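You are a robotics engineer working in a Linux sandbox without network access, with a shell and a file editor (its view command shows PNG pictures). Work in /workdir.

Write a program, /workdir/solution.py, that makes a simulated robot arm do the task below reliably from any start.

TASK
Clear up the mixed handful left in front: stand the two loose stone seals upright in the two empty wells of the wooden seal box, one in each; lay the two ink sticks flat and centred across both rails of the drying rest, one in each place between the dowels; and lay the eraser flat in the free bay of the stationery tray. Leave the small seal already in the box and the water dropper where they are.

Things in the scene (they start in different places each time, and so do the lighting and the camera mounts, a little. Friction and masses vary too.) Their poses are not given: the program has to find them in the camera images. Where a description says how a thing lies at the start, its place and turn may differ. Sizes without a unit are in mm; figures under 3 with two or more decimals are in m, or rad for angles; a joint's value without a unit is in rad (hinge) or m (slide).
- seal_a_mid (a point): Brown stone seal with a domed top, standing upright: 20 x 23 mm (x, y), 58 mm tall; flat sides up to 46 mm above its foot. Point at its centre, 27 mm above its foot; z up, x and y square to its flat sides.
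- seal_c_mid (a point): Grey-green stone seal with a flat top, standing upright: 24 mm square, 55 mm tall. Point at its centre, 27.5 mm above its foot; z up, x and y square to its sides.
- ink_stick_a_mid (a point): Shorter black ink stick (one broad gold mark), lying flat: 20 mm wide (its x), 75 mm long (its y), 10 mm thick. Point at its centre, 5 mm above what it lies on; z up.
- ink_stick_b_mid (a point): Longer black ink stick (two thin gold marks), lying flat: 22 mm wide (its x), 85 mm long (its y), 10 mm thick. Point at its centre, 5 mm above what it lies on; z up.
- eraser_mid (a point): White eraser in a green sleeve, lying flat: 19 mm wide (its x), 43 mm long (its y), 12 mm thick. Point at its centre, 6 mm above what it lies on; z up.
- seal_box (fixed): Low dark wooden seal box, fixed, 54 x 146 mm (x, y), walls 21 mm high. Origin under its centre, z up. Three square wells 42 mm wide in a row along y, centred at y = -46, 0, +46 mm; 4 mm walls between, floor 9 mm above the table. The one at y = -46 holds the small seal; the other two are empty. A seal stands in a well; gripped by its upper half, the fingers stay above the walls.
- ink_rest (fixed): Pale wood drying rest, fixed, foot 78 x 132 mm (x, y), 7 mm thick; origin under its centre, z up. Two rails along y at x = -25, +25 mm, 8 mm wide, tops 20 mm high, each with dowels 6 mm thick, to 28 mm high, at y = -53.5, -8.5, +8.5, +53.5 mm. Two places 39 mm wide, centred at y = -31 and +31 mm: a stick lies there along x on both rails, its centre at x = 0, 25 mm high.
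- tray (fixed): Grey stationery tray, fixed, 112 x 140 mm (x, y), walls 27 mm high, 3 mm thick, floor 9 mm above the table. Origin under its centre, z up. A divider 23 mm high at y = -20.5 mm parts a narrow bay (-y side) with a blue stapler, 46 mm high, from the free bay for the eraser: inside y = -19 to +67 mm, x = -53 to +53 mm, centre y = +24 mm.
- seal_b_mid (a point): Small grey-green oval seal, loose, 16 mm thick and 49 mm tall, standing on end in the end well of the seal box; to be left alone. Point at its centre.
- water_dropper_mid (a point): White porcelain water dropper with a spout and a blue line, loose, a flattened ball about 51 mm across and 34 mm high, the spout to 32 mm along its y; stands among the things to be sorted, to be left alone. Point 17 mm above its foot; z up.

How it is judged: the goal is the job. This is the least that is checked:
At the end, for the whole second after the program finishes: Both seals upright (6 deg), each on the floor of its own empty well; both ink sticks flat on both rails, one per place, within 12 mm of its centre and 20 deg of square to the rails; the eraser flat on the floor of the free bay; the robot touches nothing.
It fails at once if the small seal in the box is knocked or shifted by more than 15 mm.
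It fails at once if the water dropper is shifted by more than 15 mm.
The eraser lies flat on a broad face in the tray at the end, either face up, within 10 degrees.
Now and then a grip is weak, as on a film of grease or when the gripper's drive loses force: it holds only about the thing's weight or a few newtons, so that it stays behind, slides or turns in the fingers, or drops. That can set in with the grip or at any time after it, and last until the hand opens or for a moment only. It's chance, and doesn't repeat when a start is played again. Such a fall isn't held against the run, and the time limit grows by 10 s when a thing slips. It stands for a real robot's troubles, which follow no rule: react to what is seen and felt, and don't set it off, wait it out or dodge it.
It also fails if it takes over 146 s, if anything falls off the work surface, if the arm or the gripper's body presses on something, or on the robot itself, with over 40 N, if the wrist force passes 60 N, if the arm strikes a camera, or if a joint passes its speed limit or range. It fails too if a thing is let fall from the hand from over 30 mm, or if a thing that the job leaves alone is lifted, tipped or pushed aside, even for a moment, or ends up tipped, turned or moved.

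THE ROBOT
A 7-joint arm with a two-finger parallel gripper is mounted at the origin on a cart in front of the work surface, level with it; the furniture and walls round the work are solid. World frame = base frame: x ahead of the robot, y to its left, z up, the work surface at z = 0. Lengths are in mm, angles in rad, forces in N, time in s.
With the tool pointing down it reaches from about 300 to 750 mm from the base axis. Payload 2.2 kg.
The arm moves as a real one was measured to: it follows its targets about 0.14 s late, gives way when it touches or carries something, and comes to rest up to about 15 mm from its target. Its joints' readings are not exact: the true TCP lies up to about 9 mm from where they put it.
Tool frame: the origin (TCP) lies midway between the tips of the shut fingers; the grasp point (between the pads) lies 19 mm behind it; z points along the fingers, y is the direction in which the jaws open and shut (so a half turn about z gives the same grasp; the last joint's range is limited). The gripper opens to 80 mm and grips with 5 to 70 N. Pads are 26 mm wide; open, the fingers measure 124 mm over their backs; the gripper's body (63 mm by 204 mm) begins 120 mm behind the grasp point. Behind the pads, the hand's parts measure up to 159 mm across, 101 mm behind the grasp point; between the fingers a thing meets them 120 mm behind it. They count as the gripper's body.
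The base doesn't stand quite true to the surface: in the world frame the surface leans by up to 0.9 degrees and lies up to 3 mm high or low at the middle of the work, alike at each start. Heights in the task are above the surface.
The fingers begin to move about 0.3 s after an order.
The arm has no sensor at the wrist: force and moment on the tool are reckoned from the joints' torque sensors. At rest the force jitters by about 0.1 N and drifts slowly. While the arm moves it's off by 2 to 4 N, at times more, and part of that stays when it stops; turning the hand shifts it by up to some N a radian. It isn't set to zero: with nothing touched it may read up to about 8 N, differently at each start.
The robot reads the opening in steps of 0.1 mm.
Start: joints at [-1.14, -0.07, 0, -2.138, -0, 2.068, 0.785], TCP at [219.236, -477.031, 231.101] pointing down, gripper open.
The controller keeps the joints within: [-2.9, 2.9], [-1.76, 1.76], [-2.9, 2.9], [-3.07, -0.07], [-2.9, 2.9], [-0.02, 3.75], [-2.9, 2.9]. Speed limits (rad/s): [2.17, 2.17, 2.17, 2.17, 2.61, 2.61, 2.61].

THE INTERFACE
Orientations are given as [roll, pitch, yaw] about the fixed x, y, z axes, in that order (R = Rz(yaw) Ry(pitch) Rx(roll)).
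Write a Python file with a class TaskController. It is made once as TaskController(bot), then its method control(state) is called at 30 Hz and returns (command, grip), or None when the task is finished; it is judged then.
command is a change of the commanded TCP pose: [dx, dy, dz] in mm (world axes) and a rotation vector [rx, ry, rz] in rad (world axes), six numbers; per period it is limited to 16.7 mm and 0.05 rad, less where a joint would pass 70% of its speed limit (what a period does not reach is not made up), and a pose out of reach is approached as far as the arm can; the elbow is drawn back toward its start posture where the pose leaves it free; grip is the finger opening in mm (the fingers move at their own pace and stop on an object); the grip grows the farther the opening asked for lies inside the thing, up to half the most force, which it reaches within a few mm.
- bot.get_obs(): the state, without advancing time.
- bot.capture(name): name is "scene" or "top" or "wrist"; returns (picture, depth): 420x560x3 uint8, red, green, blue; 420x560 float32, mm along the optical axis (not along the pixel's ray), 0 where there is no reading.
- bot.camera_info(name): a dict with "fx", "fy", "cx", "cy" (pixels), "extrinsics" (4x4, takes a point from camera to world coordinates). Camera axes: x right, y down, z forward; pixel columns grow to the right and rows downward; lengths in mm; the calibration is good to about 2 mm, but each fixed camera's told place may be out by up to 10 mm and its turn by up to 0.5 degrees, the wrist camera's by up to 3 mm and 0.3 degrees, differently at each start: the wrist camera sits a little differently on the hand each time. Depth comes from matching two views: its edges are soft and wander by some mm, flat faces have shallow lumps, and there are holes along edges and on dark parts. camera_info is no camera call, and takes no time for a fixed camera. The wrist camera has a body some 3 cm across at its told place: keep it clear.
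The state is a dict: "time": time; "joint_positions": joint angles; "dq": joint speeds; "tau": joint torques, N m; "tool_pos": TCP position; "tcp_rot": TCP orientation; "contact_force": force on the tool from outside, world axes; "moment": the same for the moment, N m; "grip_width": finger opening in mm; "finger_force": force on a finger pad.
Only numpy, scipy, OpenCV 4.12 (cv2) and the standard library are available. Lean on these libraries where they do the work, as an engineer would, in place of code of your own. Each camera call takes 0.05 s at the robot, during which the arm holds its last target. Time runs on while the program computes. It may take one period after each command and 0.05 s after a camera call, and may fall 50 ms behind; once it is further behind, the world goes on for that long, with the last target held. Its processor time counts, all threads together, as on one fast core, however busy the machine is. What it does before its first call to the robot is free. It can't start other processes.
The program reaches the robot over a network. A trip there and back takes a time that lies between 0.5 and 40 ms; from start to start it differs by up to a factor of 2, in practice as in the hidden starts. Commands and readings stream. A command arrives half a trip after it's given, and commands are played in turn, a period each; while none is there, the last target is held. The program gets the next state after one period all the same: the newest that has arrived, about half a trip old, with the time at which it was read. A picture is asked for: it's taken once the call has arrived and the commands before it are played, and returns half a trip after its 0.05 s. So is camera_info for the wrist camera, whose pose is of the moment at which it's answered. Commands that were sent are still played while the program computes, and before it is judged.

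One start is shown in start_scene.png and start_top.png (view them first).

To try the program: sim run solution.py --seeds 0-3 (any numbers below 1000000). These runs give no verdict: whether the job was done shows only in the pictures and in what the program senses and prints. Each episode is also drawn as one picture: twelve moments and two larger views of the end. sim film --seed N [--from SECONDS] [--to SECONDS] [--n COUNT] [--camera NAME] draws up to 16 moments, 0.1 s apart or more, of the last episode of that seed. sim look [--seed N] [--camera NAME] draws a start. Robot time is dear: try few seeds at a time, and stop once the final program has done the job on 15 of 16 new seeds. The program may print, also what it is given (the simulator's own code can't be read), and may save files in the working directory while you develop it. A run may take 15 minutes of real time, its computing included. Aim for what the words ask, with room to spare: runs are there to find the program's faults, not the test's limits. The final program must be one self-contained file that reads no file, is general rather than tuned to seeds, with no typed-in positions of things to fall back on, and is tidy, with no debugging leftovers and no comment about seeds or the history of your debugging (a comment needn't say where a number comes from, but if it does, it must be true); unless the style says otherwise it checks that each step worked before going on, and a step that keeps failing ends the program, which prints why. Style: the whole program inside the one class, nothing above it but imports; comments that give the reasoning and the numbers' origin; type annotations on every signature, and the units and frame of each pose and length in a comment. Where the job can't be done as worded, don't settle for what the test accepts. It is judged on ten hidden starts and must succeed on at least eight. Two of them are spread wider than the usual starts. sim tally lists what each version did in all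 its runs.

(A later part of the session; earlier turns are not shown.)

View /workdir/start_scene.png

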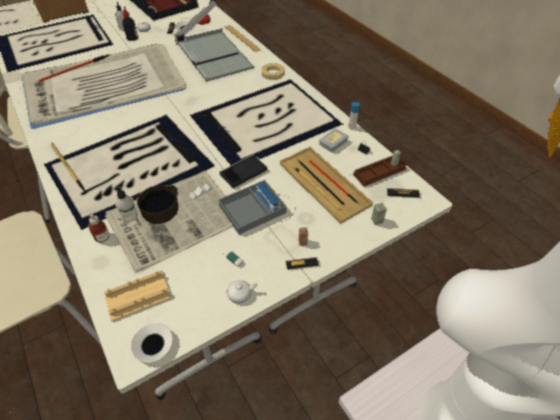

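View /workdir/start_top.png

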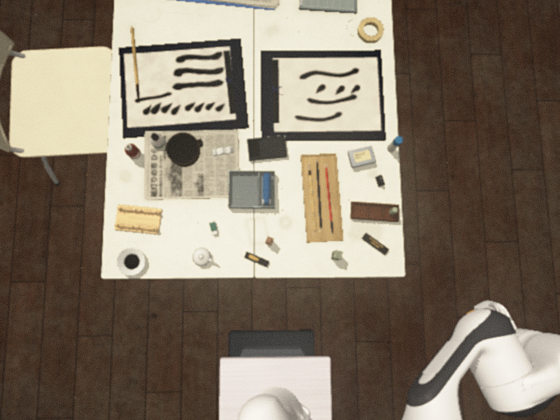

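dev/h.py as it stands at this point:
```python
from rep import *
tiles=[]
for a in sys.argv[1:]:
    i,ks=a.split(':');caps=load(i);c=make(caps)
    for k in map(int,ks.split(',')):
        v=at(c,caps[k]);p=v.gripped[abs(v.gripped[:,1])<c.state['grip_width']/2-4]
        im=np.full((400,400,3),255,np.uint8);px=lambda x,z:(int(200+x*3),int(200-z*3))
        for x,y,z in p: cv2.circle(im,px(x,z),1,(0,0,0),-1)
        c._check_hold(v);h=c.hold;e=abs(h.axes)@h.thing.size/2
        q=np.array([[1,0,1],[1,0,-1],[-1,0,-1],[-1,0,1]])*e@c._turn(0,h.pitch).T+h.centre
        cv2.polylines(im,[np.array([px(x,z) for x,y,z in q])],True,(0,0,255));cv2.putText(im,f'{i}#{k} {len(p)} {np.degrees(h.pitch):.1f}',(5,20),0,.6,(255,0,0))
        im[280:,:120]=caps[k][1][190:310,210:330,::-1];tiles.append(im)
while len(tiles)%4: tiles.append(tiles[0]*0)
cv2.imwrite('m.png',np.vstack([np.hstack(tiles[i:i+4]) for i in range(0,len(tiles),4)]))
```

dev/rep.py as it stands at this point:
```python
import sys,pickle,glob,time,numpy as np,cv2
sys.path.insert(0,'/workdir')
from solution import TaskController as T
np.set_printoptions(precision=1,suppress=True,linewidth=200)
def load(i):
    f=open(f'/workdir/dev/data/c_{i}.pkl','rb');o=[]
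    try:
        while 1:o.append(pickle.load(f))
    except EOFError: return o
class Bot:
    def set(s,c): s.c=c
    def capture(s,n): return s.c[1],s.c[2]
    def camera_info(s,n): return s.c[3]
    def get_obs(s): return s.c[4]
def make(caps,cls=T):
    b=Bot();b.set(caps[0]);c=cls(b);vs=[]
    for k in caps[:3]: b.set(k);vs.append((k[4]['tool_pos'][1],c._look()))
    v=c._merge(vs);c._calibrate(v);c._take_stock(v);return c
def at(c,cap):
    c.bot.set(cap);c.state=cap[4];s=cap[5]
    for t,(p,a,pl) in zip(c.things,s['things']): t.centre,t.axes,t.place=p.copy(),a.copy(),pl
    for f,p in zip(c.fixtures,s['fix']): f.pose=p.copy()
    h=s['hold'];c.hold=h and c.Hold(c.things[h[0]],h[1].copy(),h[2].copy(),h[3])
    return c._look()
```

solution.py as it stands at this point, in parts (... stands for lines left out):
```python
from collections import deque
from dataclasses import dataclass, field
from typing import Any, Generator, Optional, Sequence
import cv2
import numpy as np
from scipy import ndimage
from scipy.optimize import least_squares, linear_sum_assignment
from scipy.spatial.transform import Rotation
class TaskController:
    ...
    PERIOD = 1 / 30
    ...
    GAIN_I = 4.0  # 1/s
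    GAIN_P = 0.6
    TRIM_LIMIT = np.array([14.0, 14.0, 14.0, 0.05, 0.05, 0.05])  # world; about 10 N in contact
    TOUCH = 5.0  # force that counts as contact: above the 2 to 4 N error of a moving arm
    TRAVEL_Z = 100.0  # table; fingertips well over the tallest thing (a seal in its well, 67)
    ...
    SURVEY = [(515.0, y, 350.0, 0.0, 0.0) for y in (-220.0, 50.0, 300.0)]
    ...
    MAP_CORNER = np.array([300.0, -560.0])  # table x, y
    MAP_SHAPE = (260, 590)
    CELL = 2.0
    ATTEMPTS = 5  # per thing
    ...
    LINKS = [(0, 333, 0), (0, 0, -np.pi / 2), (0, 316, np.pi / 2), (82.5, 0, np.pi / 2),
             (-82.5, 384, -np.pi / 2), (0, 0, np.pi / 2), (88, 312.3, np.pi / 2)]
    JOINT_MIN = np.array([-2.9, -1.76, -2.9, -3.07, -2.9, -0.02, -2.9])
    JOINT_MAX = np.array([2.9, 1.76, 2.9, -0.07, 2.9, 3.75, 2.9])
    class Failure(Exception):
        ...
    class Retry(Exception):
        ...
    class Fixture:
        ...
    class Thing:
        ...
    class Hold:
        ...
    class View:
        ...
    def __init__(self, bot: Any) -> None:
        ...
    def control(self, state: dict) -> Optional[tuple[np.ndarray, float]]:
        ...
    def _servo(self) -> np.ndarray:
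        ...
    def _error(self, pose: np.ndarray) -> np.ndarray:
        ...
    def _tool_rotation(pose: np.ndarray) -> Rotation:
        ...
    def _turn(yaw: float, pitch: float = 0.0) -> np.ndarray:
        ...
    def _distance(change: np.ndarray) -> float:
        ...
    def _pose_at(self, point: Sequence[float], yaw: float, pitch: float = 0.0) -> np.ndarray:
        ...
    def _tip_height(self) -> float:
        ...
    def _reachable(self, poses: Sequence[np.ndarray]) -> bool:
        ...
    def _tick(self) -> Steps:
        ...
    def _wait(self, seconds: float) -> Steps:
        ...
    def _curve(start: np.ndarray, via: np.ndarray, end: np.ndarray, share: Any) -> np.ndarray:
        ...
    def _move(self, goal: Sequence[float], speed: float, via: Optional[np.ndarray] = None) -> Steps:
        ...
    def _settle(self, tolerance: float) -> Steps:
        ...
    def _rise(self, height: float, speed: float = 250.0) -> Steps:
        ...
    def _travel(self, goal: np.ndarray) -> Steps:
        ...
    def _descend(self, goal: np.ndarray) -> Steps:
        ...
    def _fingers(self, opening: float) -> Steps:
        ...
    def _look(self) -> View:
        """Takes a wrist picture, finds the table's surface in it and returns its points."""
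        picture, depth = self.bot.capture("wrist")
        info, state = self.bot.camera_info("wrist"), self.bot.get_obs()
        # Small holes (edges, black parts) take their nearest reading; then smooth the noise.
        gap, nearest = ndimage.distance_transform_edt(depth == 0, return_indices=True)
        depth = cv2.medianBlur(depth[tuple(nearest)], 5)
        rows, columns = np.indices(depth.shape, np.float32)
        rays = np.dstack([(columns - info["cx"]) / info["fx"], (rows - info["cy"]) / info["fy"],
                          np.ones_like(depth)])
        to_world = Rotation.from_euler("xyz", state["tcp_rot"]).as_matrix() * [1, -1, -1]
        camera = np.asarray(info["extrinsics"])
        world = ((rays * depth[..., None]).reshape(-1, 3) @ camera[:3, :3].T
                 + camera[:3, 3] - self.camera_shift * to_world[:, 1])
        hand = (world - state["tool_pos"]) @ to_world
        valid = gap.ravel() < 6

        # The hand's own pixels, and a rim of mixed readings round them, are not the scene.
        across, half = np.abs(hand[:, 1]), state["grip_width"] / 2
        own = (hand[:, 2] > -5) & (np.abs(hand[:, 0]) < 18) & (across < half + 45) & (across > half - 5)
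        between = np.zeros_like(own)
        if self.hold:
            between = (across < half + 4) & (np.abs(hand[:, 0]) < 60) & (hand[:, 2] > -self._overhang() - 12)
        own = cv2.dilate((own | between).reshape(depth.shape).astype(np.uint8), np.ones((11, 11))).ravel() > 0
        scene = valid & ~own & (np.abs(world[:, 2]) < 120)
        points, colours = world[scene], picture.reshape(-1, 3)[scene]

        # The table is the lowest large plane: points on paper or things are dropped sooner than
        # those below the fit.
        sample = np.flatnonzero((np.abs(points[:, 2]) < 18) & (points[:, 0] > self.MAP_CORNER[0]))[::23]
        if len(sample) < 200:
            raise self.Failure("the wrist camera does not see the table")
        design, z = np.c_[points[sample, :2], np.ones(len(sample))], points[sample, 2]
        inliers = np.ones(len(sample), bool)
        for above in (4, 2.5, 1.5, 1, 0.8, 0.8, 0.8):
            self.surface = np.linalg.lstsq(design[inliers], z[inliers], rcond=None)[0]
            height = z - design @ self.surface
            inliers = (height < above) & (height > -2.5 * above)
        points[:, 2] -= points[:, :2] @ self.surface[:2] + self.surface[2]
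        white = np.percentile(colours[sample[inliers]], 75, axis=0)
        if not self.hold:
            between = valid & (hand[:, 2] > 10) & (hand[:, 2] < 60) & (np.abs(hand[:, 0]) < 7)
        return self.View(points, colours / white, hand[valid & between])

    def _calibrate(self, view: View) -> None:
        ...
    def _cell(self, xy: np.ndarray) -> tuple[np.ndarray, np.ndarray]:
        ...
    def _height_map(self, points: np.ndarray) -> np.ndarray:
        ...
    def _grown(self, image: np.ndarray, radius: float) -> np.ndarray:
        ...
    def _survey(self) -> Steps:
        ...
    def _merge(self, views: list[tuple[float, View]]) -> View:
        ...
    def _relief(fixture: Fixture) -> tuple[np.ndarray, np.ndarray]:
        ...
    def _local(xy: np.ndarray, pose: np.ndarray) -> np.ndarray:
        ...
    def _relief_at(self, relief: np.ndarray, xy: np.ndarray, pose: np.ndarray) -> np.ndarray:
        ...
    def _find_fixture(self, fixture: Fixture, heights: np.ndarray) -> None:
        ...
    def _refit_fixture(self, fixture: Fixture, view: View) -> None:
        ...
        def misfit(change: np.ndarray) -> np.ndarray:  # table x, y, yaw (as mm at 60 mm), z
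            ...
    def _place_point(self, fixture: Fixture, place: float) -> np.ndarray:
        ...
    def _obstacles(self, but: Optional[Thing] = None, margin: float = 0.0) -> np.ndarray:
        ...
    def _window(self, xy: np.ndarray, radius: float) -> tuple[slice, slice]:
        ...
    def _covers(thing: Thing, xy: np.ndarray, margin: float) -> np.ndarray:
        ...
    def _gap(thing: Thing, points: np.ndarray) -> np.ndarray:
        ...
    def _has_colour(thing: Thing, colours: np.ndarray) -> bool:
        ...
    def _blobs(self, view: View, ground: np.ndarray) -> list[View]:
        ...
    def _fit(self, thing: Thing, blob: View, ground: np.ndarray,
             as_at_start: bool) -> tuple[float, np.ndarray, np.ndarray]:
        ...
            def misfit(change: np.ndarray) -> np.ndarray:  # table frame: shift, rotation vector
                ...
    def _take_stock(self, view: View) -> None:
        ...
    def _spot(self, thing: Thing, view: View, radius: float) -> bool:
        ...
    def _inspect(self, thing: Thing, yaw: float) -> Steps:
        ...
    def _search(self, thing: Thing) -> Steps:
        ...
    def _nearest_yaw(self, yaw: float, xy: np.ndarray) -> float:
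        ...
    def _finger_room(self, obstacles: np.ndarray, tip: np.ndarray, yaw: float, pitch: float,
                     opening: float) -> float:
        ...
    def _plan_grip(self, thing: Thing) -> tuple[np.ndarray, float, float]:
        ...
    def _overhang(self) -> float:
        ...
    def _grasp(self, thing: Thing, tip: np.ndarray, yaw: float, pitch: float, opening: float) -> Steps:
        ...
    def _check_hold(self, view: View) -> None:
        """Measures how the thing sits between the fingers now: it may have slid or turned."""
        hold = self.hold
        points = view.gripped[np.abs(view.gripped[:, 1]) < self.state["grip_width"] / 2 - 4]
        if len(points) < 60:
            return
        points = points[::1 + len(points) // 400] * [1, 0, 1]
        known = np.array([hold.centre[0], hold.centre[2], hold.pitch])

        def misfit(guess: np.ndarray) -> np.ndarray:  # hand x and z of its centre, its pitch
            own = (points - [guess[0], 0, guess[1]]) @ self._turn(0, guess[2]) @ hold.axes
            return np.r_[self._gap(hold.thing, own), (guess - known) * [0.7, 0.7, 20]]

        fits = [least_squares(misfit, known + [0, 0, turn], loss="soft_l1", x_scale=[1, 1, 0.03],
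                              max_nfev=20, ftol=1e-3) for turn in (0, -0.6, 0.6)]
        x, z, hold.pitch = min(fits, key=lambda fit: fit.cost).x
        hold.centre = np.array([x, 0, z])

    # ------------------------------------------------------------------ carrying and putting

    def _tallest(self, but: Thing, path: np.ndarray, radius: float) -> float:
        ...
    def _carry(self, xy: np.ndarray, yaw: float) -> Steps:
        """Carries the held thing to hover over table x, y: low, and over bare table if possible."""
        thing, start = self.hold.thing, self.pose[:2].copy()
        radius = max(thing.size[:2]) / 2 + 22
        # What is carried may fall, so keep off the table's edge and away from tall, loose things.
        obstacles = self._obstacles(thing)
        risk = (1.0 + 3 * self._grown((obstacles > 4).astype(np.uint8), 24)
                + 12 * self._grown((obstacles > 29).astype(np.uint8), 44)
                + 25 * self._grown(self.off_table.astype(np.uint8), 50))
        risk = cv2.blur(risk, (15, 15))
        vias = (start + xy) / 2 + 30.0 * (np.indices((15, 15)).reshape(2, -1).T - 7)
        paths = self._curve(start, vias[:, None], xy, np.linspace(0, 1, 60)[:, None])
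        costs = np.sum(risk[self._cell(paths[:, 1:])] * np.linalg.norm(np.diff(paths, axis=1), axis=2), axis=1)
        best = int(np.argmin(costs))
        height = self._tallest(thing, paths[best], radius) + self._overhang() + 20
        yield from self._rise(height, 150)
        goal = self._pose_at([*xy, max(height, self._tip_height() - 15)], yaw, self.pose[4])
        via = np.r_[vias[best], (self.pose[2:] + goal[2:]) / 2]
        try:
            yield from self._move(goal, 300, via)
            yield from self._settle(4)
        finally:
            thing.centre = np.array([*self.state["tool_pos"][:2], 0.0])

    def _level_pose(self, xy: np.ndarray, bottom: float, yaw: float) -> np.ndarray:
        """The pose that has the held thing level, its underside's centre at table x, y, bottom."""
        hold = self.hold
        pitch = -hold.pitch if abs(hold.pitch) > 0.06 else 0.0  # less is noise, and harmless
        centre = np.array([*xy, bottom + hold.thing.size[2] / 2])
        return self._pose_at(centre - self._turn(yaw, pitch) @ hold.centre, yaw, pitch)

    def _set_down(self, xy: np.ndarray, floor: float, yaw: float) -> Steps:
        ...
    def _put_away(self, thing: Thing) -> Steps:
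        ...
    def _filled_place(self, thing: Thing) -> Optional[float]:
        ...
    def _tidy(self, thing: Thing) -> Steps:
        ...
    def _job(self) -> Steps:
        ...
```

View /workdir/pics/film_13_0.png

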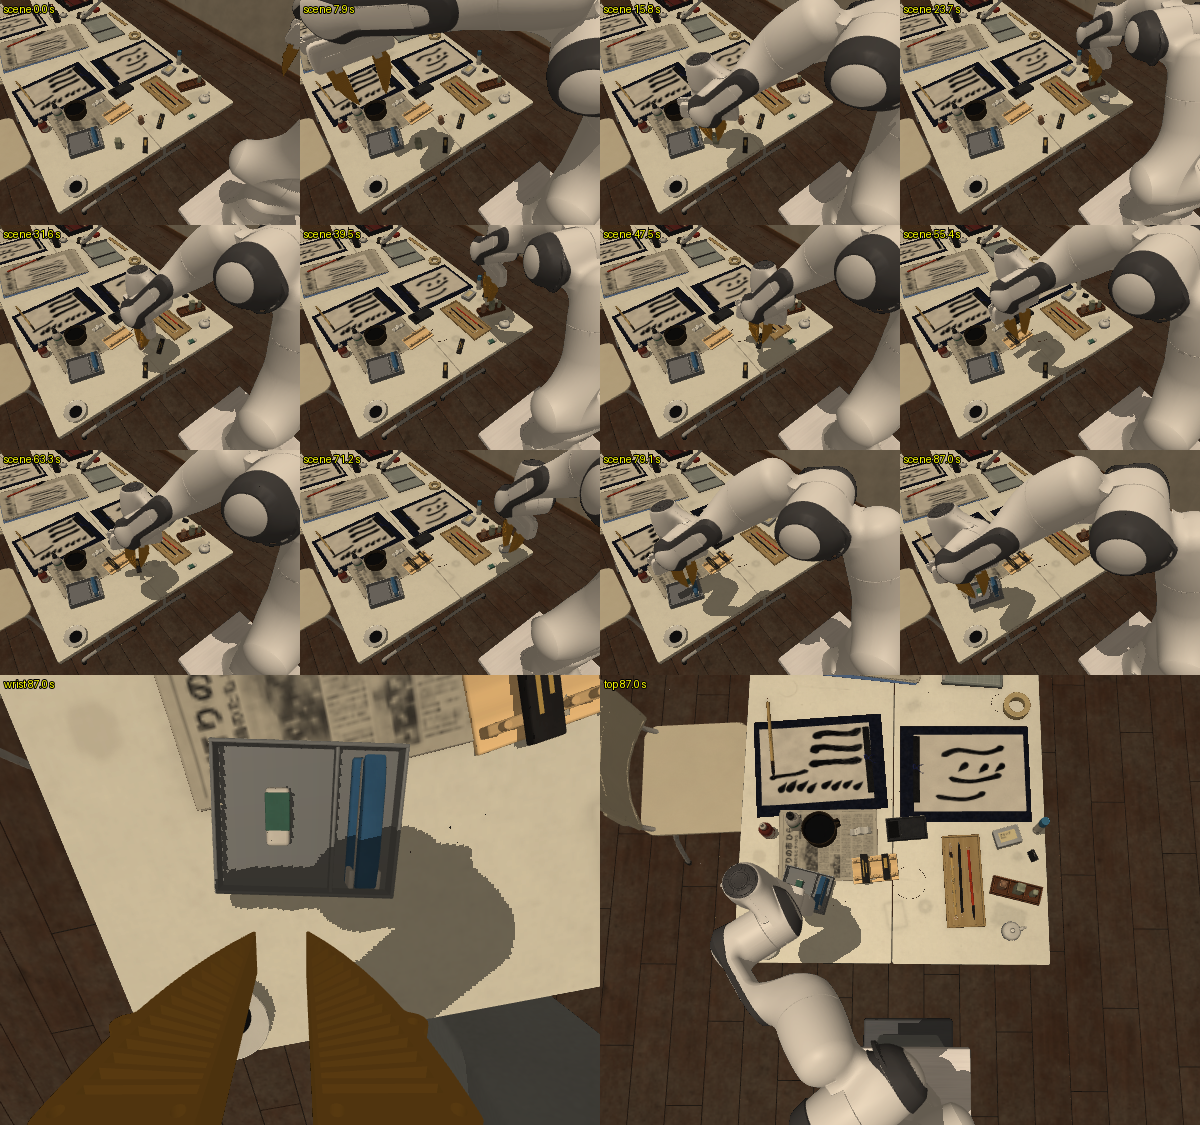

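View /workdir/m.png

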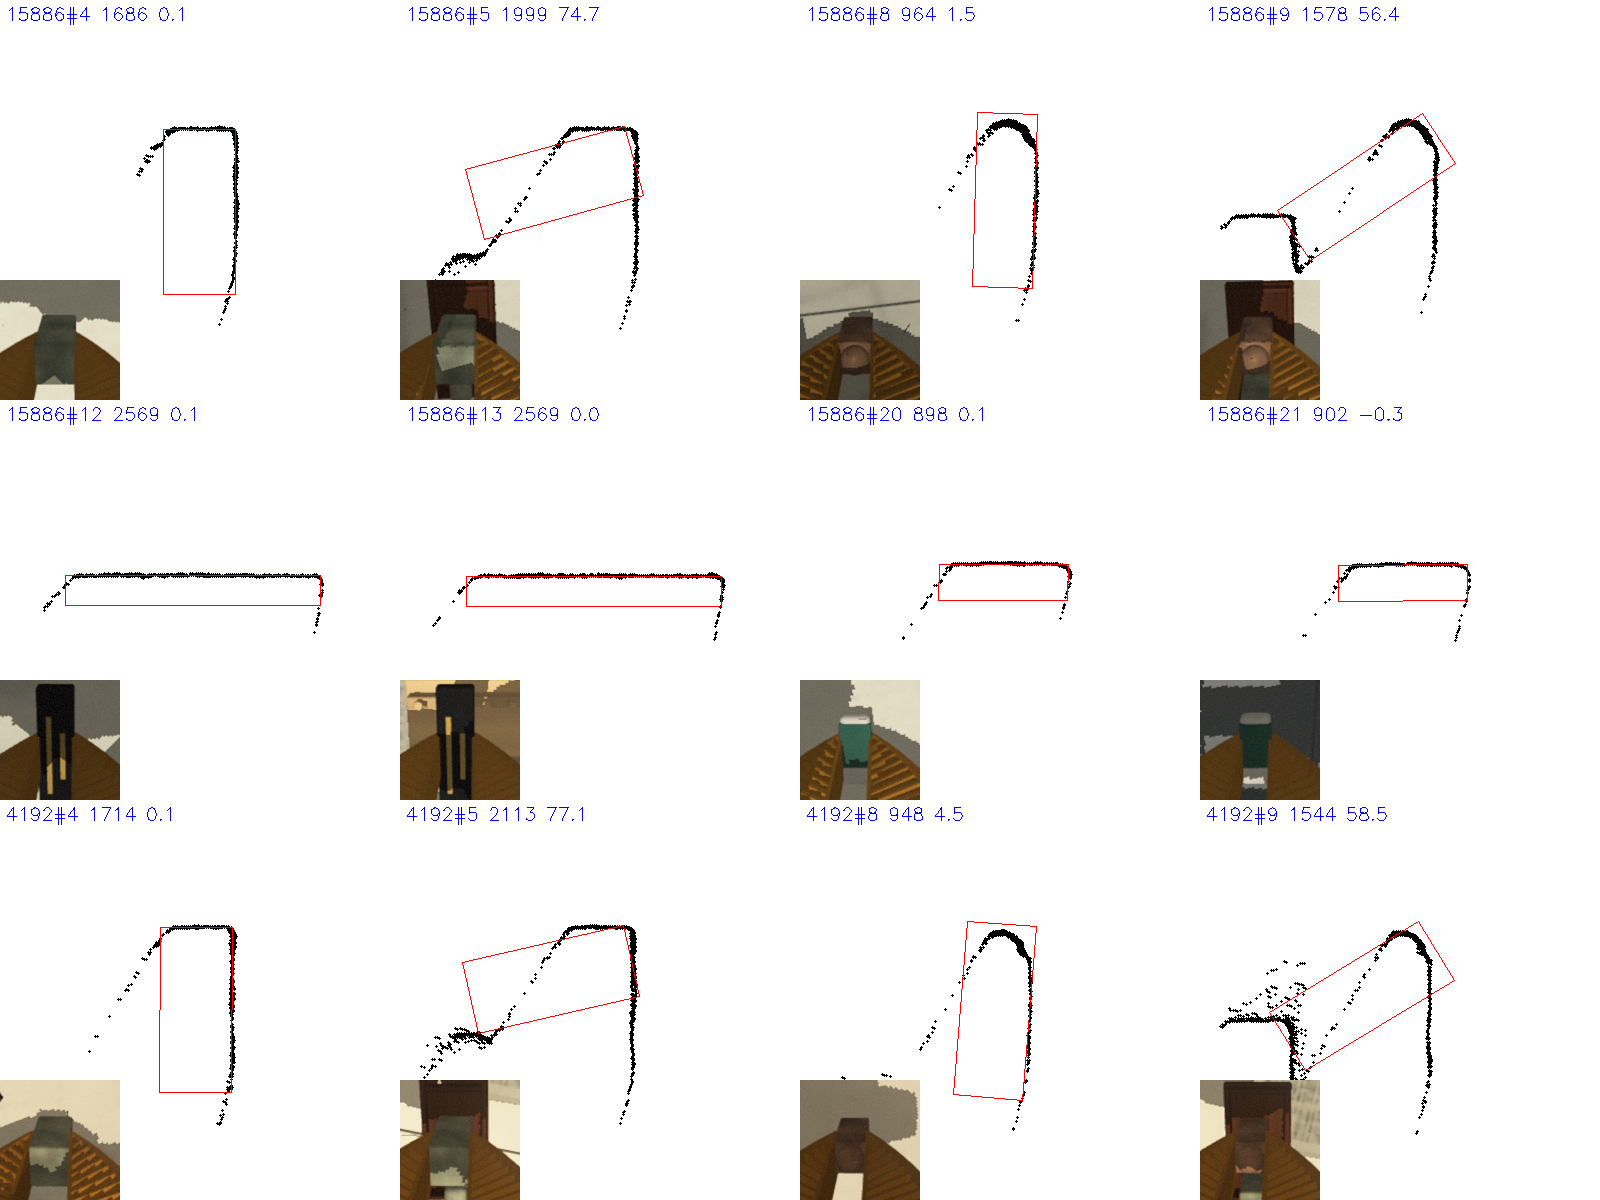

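```bash
cd /workdir; python3 - <<'E'
s=open('solution.py').read()
s=s.replace("""        if not self.hold:
            between = valid & (hand[:, 2] > 10) & (hand[:, 2] < 60) & (np.abs(hand[:, 0]) < 7)
        return self.View(points, colours / white, hand[valid & between])
""","""        if self.hold:  # the scene shows through the gap between the fingers as well
            seen = world[between]
            ground = self._obstacles(self.hold.thing, 8)[self._cell(seen)]
            between[between] = seen[:, 2] - seen[:, :2] @ self.surface[:2] - self.surface[2] > ground + 6
        else:
            between = (hand[:, 2] > 10) & (hand[:, 2] < 60) & (np.abs(hand[:, 0]) < 7)
        return self.View(points, colours / white, hand[valid & between])
""")
s=s.replace("""known + [0, 0, turn], loss="soft_l1", x_scale=[1, 1, 0.03],
                              max_nfev=20, ftol=1e-3) for turn in (0, -0.6, 0.6)]""","""known + start, loss="cauchy", x_scale=[1, 1, 0.03], max_nfev=20, ftol=1e-3)
                for start in ([0, 0, 0], [0, -8, 0], [0, 0, -0.4], [0, 0, 0.4], [0, 0, -0.9], [0, 0, 0.9])]""")
s=s.replace("radius = max(thing.size[:2]) / 2 + 22","radius = max(thing.size[:2]) / 2 + 28")
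s=s.replace("pitch = -hold.pitch if abs(hold.pitch) > 0.06 else 0.0  # less is noise, and harmless","pitch = float(np.clip(-hold.pitch, -0.8, 0.8)) if abs(hold.pitch) > 0.09 else 0.0  # less is noise, and harmless")
open('solution.py','w').write(s)
E
python3 dev/h.py 15886:4,5,8,9,12,13,20,21 4192:4,5,8,9
python3 - <<'E'
import pickle,numpy as np
np.set_printoptions(precision=1,suppress=True,linewidth=200)
for i,a,b in((4192,46.2,48.6),(15886,72.8,75.2),(15886,20.3,24)):
  print(i)
  for st,p,tr,g,h in [l for l in pickle.load(open(f'/workdir/dev/data/r_{i}.pkl','rb')) if a<l[0]['time']<b][::3]:
    print(round(st['time'],2),p[:3],st['tool_pos']-p[:3],tr[:3],st['contact_force'],g,round(st['grip_width'],1),round(abs(st['dq']).max(),3))
E
```

View /workdir/m.png

```text
4192
46.24 [ 574.8 -349.3   57.6] [-0.  -2.3  0.2] [ 4.3 -0.6  3.7] [-0.1  3.9 -1.8] 0.0 19.4 0.003
46.34 [ 575.3 -349.2   54.8] [-0.3 -2.1  2.9] [4.2 0.2 3.7] [ 0.3  3.4 -1. ] 0.0 19.4 0.012
46.44 [ 575.3 -349.2   51.5] [ 0.3 -0.9  6.1] [4.  0.7 3.4] [ 1.3  4.3 -0.2] 0.0 19.4 0.025
46.54 [ 575.3 -349.2   51.5] [1. 1. 5.] [3.6 0.5 2.7] [ 3.5  3.3 -1.5] 0.0 19.4 0.036
46.64 [ 575.3 -349.2   51.5] [0.7 2.3 2.7] [ 3.3 -0.2  1.9] [ 1.8  2.6 -0.8] 0.0 19.4 0.083
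46.74 [ 575.3 -349.2   51.5] [-0.1  2.6  0.5] [ 3.2 -1.3  1.4] [ 3.7  4.2 -0.5] 0.0 19.4 0.072
46.84 [ 575.3 -349.2   51.2] [-0.2  1.7 -0.2] [ 3.3 -2.1  1.5] [ 3.5  4.3 -0.7] 0.0 19.4 0.037
46.94 [ 575.3 -349.2   48.2] [0.1 0.4 2.9] [ 3.3 -2.4  1.7] [ 2.9  4.6 -0.9] 0.0 19.4 0.03
47.04 [ 575.3 -349.2   42.4] [ 0.3 -0.4  8.6] [ 3.2 -2.4  1.5] [ 2.5  4.1 -0.6] 0.0 19.4 0.028
47.14 [ 575.3 -349.2   37.1] [ 0.9 -0.5 12.1] [ 3.  -2.2  0.8] [ 2.2  4.6 -0.2] 0.0 19.4 0.07
47.24 [ 575.3 -349.2   33.3] [ 1.5 -0.4 11.2] [ 2.5 -2.  -0.2] [ 1.8  4.3 -1.2] 0.0 19.4 0.106
47.34 [ 575.3 -349.2   30.5] [ 1.6 -0.1  7.1] [ 1.9 -2.  -0.7] [ 1.8  3.1 -0.4] 0.0 19.4 0.116
47.44 [ 575.3 -349.2   29. ] [1.3 0.1 2.1] [ 1.4 -2.  -0.3] [1.7 3.7 0. ] 0.0 19.4 0.087
47.54 [ 575.3 -349.2   29. ] [ 1.7 -0.2  0.7] [ 1.4 -2.  -0.3] [3.1 3.2 0.7] 33.391999999999996 19.4 0.025
47.64 [ 575.3 -349.2   29. ] [ 1.7 -0.3  0.6] [ 1.4 -2.  -0.3] [2.9 3.3 1.1] 33.391999999999996 19.4 0.014
47.74 [ 575.3 -349.2   29. ] [ 1.7 -0.2  0.6] [ 1.4 -2.  -0.3] [3.1 3.5 1.6] 33.391999999999996 19.4 0.012
47.84 [ 575.3 -349.2   29. ] [ 1.7 -0.2  0.6] [ 1.4 -2.  -0.3] [3.1 3.5 1.8] 33.391999999999996 21.7 0.007
47.94 [ 575.3 -349.2   29. ] [ 1.6 -0.1  0.4] [ 1.4 -2.  -0.3] [3.9 3.8 1.2] 33.391999999999996 30.1 0.008
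48.04 [ 575.3 -349.2   29. ] [1.5 0.2 0.1] [ 1.4 -2.  -0.3] [4.  4.4 1.7] 33.391999999999996 33.0 0.009
48.14 [ 575.3 -349.2   29.6] [ 1.5  0.3 -0.5] [ 1.2 -2.  -0.3] [4.2 4.  1.4] 33.391999999999996 33.3 0.009
48.24 [ 575.3 -349.2   36.1] [ 1.6  0.3 -7. ] [ 0.6 -2.1 -0.3] [4.4 3.9 1.4] 33.391999999999996 33.4 0.004
48.34 [ 575.3 -349.2   44.7] [  1.6   0.3 -15.6] [ 0.  -2.2  0.3] [4.5 3.9 1.6] 33.391999999999996 33.4 0.003
48.44 [ 575.3 -349.2   49. ] [  2.2  -0.1 -18.4] [-0.5 -2.3  2.1] [ 3.8  4.8 -0.7] 33.391999999999996 33.4 0.053
48.54 [ 575.3 -349.2   53.5] [  3.5  -0.8 -17.4] [-1.5 -2.1  4.8] [ 3.1  4.5 -0.7] 33.391999999999996 33.4 0.119
15886
72.82 [ 429.5 -165.6   33.9] [-7.9  2.7  3.5] [-0.7 -1.2 -1.1] [ -7.7 -13.   -1.7] 39.353368254125286 39.4 0.311
72.92 [ 429.5 -165.6   33.9] [-7.5  2.4 -4. ] [ 2.5 -2.2 -0.1] [ -7.4 -12.3  -3.7] 39.353368254125286 39.4 0.179
73.02 [ 429.5 -165.6   33.9] [-3.   0.6 -4.3] [ 4.4 -2.7  1.8] [ -6.3 -13.   -4.6] 39.353368254125286 39.4 0.127
73.12 [ 429.5 -165.6   33.9] [ 2.5 -1.4 -1.1] [ 4.1 -2.4  2.6] [ -7.5 -13.   -2.3] 39.353368254125286 39.4 0.079
73.22 [ 429.5 -165.6   33.9] [ 4.1 -1.7  0.2] [ 2.5 -1.7  2.7] [ -7.2 -13.4  -1.5] 39.353368254125286 39.4 0.049
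73.32 [ 429.5 -165.6   33.9] [ 2.6 -1.  -0.3] [ 1.2 -1.2  2.7] [ -8.2 -14.1  -2.8] 39.353368254125286 39.4 0.05
73.42 [ 429.5 -165.6   31.9] [ 1.8 -0.6  1.4] [ 0.5 -0.9  2.9] [ -8.5 -15.1  -3.5] 39.353368254125286 39.4 0.013
73.52 [ 429.5 -165.6   26.9] [ 1.7 -0.5  6.4] [-0.2 -0.7  2.9] [ -8.2 -15.1  -3.2] 39.353368254125286 39.4 0.011
73.62 [ 429.5 -165.6   20.3] [ 1.7 -0.4 12.9] [-0.8 -0.6  2.3] [ -8.2 -15.2  -2.8] 39.353368254125286 39.4 0.012
73.72 [ 429.5 -165.6   15.4] [ 0.5  0.1 15.9] [-1.2 -0.5  0.6] [ -5.4 -13.9  -0.7] 39.353368254125286 39.4 0.075
73.82 [ 429.5 -165.6   11.8] [-0.2  0.4 14.2] [-1.2 -0.7 -1.5] [ -8.  -14.5  -1.5] 39.353368254125286 39.4 0.202
73.92 [ 429.5 -165.6    9.2] [-0.7  0.5  9.3] [-1.  -0.8 -3.1] [ -7.9 -13.2  -3.2] 39.353368254125286 39.4 0.207
74.02 [ 429.5 -165.6    8.2] [-1.3  0.6  2.9] [-0.5 -1.  -3.4] [ -7.1 -14.2  -2.5] 39.353368254125286 39.4 0.176
74.12 [ 429.5 -165.6    8.2] [-1.5  0.5 -1.7] [ 0.1 -1.3 -2.4] [-10.3 -12.2  12.5] 39.353368254125286 39.4 0.012
74.22 [ 429.5 -165.6    8.2] [-1.1  0.4 -1. ] [ 0.1 -1.3 -2.4] [ -9.8 -13.7   2.3] 0.0 39.4 0.003
74.32 [ 429.5 -165.6    8.2] [-1.1  0.4 -1. ] [ 0.1 -1.3 -2.4] [ -9.5 -13.7   2. ] 0.0 39.4 0.003
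74.42 [ 429.5 -165.6    8.2] [-1.1  0.4 -1. ] [ 0.1 -1.3 -2.4] [ -9.5 -13.7   2.1] 0.0 39.4 0.003
74.52 [ 429.5 -165.6    8.2] [-1.   0.4 -1. ] [ 0.1 -1.3 -2.4] [ -8.3 -13.4   2.2] 0.0 37.8 0.018
74.62 [ 429.5 -165.6    8.2] [-0.7  0.3 -0.9] [ 0.1 -1.3 -2.4] [ -8.2 -13.8   1.5] 0.0 29.3 0.002
74.72 [ 429.5 -165.6    8.2] [-0.7  0.3 -0.9] [ 0.1 -1.3 -2.4] [ -8.  -13.7   1.5] 0.0 19.5 0.005
74.82 [ 429.5 -165.6    8.2] [-0.7  0.3 -0.9] [ 0.1 -1.3 -2.4] [ -8.2 -13.7   1. ] 0.0 15.6 0.004
74.92 [ 429.5 -165.6   10.3] [-0.7  0.3 -3. ] [ 0.2 -1.3 -2.2] [ -8.2 -13.7   0.9] 0.0 15.6 0.002
75.02 [ 429.5 -165.6   19. ] [ -0.7   0.3 -11.7] [ 0.5 -1.4 -1.7] [ -8.2 -13.6   0.9] 0.0 15.6 0.001
75.12 [ 429.5 -165.6   29.5] [ -0.2   0.1 -21.9] [ 0.6 -1.5 -0.4] [ -7.8 -12.4  -2.8] 0.0 15.6 0.014
15886
20.33 [ 590.  -306.6   83.1] [ 0.9  0.4 -0.3] [ 3.8 -3.2  3.3] [ -7.5 -12.6  -3.3] 0.0 21.9 0.012
20.62 [ 590.2 -306.4   78.5] [1.  0.5 4.3] [ 3.3 -3.5  3.4] [ -6.7 -13.5  -3.8] 0.0 21.9 0.015
20.72 [ 590.3 -306.3   71.3] [ 0.8  0.5 11.2] [ 2.9 -3.8  3.2] [ -6.2 -12.6  -3.1] 0.0 21.9 0.058
20.82 [ 590.3 -306.3   67.6] [-0.2  0.7 12.2] [ 2.8 -4.1  2.4] [ -8.6 -13.3  -1.4] 0.0 21.9 0.064
20.92 [ 590.3 -306.3   67.6] [-1.   0.8  6.7] [ 3.1 -4.4  1.3] [ -8.7 -12.5  -4.7] 0.0 21.9 0.106
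21.02 [ 590.3 -306.3   67.6] [-0.4  0.2  0.7] [ 3.3 -4.5  0.9] [ -7.5 -12.   -2.7] 0.0 21.9 0.114
21.12 [ 590.3 -306.3   67.6] [ 0.4 -0.4 -3. ] [ 3.3 -4.5  1.7] [ -8.3 -13.   -3.1] 0.0 21.9 0.056
21.22 [ 590.3 -306.3   67.6] [ 0.9 -0.7 -3.6] [ 3.  -4.2  3.2] [ -7.8 -12.4  -1. ] 0.0 21.9 0.025
21.32 [ 590.3 -306.3   67.6] [ 1.3 -0.9 -3.4] [ 2.5 -3.9  4.6] [ -8.8 -11.3  -2. ] 0.0 21.9 0.008
21.42 [ 590.3 -306.3   67.6] [ 1.5 -1.  -3.4] [ 1.9 -3.5  5.9] [ -8.2 -11.6  -1.4] 0.0 21.9 0.002
21.52 [ 590.3 -306.3   67.6] [ 1.5 -1.1 -3.1] [ 1.3 -3.1  7.2] [ -8.2 -11.3  -2.5] 0.0 21.9 0.008
21.62 [ 590.3 -306.3   67.6] [ 1.8 -1.3 -2.3] [ 0.6 -2.6  8.2] [ -8.  -12.2  -3.5] 0.0 21.9 0.019
21.72 [ 590.3 -306.3   67.6] [ 2.2 -1.6 -1. ] [-0.2 -2.   8.8] [ -7.9 -12.3  -4. ] 0.0 21.9 0.02
21.82 [ 590.3 -306.3   67.6] [ 2.6 -1.8 -0. ] [-1.2 -1.3  9. ] [ -6.7 -10.9  -3.1] 0.0 21.9 0.013
21.92 [ 590.3 -306.3   67.6] [ 2.7 -1.8  0.3] [-2.2 -0.6  8.8] [ -7.3 -11.9  -2.7] 0.0 21.9 0.002
22.02 [ 590.3 -306.3   67.6] [ 2.7 -1.8  0.3] [-3.3  0.1  8.7] [ -7.4 -11.7  -3. ] 0.0 21.9 0.004
22.12 [ 590.3 -306.3   67.6] [ 2.4 -1.7  0.1] [-4.3  0.8  8.7] [ -7.3 -11.9  -3.1] 0.0 21.9 0.008
22.22 [ 590.3 -306.3   67.6] [ 1.9 -1.4 -0.4] [-5.2  1.5  8.7] [ -7.5 -11.7  -3.6] 0.0 21.9 0.017
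22.32 [ 590.3 -306.3   66.6] [ 1.2 -1.1  0.3] [-5.7  1.9  9. ] [ -7.4 -11.8  -3.4] 0.0 21.9 0.02
22.42 [ 590.3 -306.3   62.6] [ 0.6 -0.8  4.3] [-6.1  2.3  9.2] [ -7.2 -11.3  -3.2] 0.0 21.9 0.02
22.52 [ 590.3 -306.3   56.5] [-0.2 -0.4  9.9] [-6.1  2.5  9. ] [ -6.6 -11.4  -2.9] 0.0 21.9 0.032
22.62 [ 590.3 -306.3   51.8] [-1.8  0.5 12.5] [-5.7  2.4  8.2] [ -7.7 -12.9  -3.4] 0.0 21.9 0.08
22.72 [ 590.3 -306.3   48.4] [-3.3  1.2 12.6] [-4.7  2.1  6.7] [ -6.4 -13.4  -4.9] 0.0 21.9 0.127
22.82 [ 590.3 -306.3   45.9] [-4.3  1.8 11. ] [-3.3  1.5  4.8] [ -7.9 -10.8  -2. ] 0.0 21.9 0.109
22.92 [ 590.3 -306.3   45.1] [-4.4  1.8  7. ] [-1.6  0.8  3. ] [ -8.1 -13.   -2.3] 0.0 21.9 0.093
23.02 [ 590.3 -306.3   45.1] [-4.1  1.7  2.1] [0.  0.1 2.2] [ -9.2 -11.4  10. ] 0.0 21.9 0.152
23.12 [ 590.3 -306.3   45.1] [-3.2  1.6  2.1] [ 1.3 -0.5  1.5] [ -8.4 -14.5  -0.4] 0.0 21.9 0.003
23.22 [ 590.3 -306.3   45.1] [-3.2  1.6  2.1] [ 2.6 -1.1  0.7] [ -8.5 -14.1  -0.5] 0.0 21.9 0.002
23.32 [ 590.3 -306.3   45.1] [-3.   1.5  2. ] [ 3.8 -1.7 -0.1] [ -8.5 -13.8  -0.2] 0.0 21.9 0.013
23.42 [ 590.3 -306.3   45.1] [-2.4  1.1  2. ] [ 4.9 -2.2 -0.9] [ -8.7 -13.3   0.2] 0.0 21.9 0.032
23.52 [ 590.3 -306.3   45.1] [-1.3  0.5  2. ] [ 5.5 -2.5 -1.8] [ -9.  -12.6   1.4] 0.0 21.9 0.041
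23.62 [ 590.3 -306.3   45.1] [-0.2 -0.2  2. ] [ 5.8 -2.5 -2.6] [ -9.2 -14.    0.1] 0.0 21.9 0.032
23.72 [ 590.3 -306.3   47.1] [ 0.5 -0.5  0. ] [ 5.7 -2.4 -0.1] [ -9.8 -14.1   2. ] 35.917 21.9 0.016
23.82 [ 590.3 -306.3   47.1] [ 0.6 -0.6  0.1] [ 5.7 -2.4 -0.1] [ -8.7 -14.3  -2.4] 35.917 21.9 0.017
23.92 [ 590.3 -306.3   47.1] [ 0.6 -0.6  0.1] [ 5.7 -2.4 -0.1] [ -8.9 -14.   -2.2] 35.917 21.9 0.007
```

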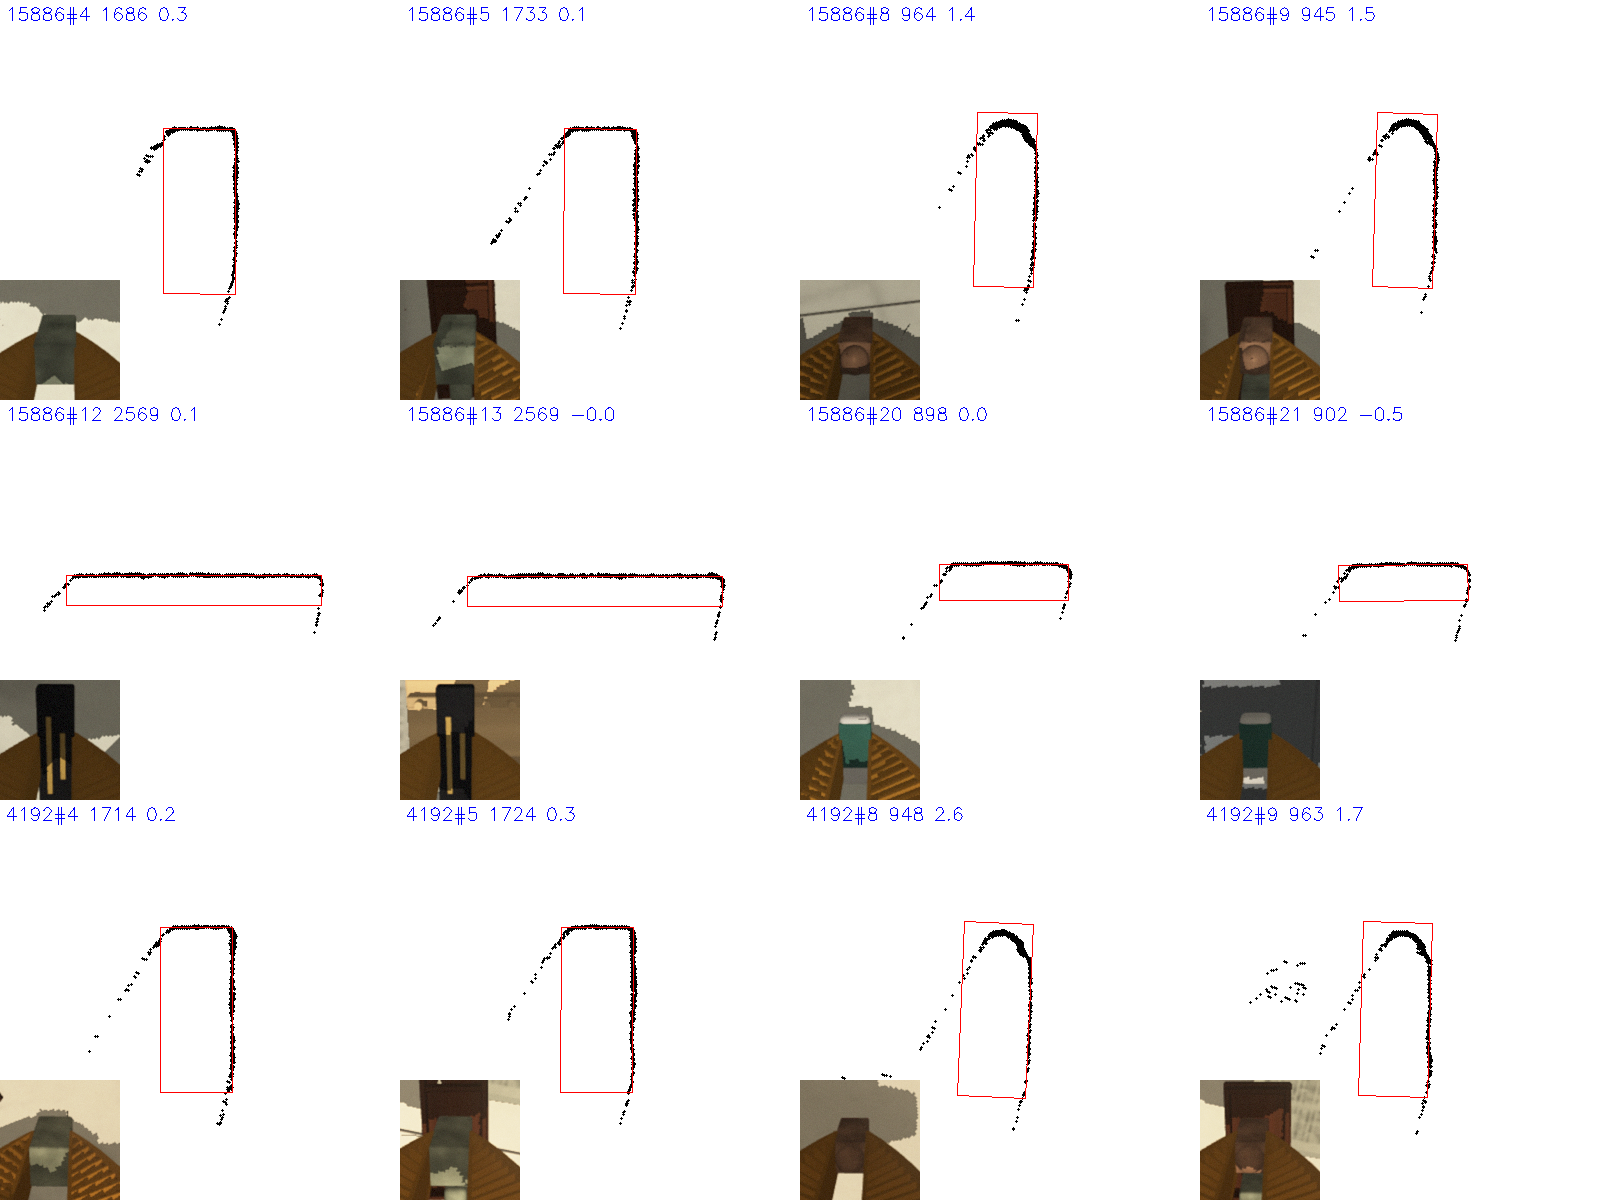

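```bash
cd /workdir; cat > dev/mp.py <<'E'
from rep import *
o=[]
for i in sys.argv[1:]:
    c=make(load(i));h=c._obstacles()
    im=cv2.applyColorMap(np.clip(h*3+10,0,255).astype(np.uint8),cv2.COLORMAP_TURBO);im[c.off_table&(h<1)]=255
    o.append(cv2.resize(im[::-1,::-1],None,fx=2.5,fy=2.5,interpolation=0))
cv2.imwrite('m.png',np.vstack(o))
E
python3 dev/mp.py 4192 15886
```

View /workdir/m.png

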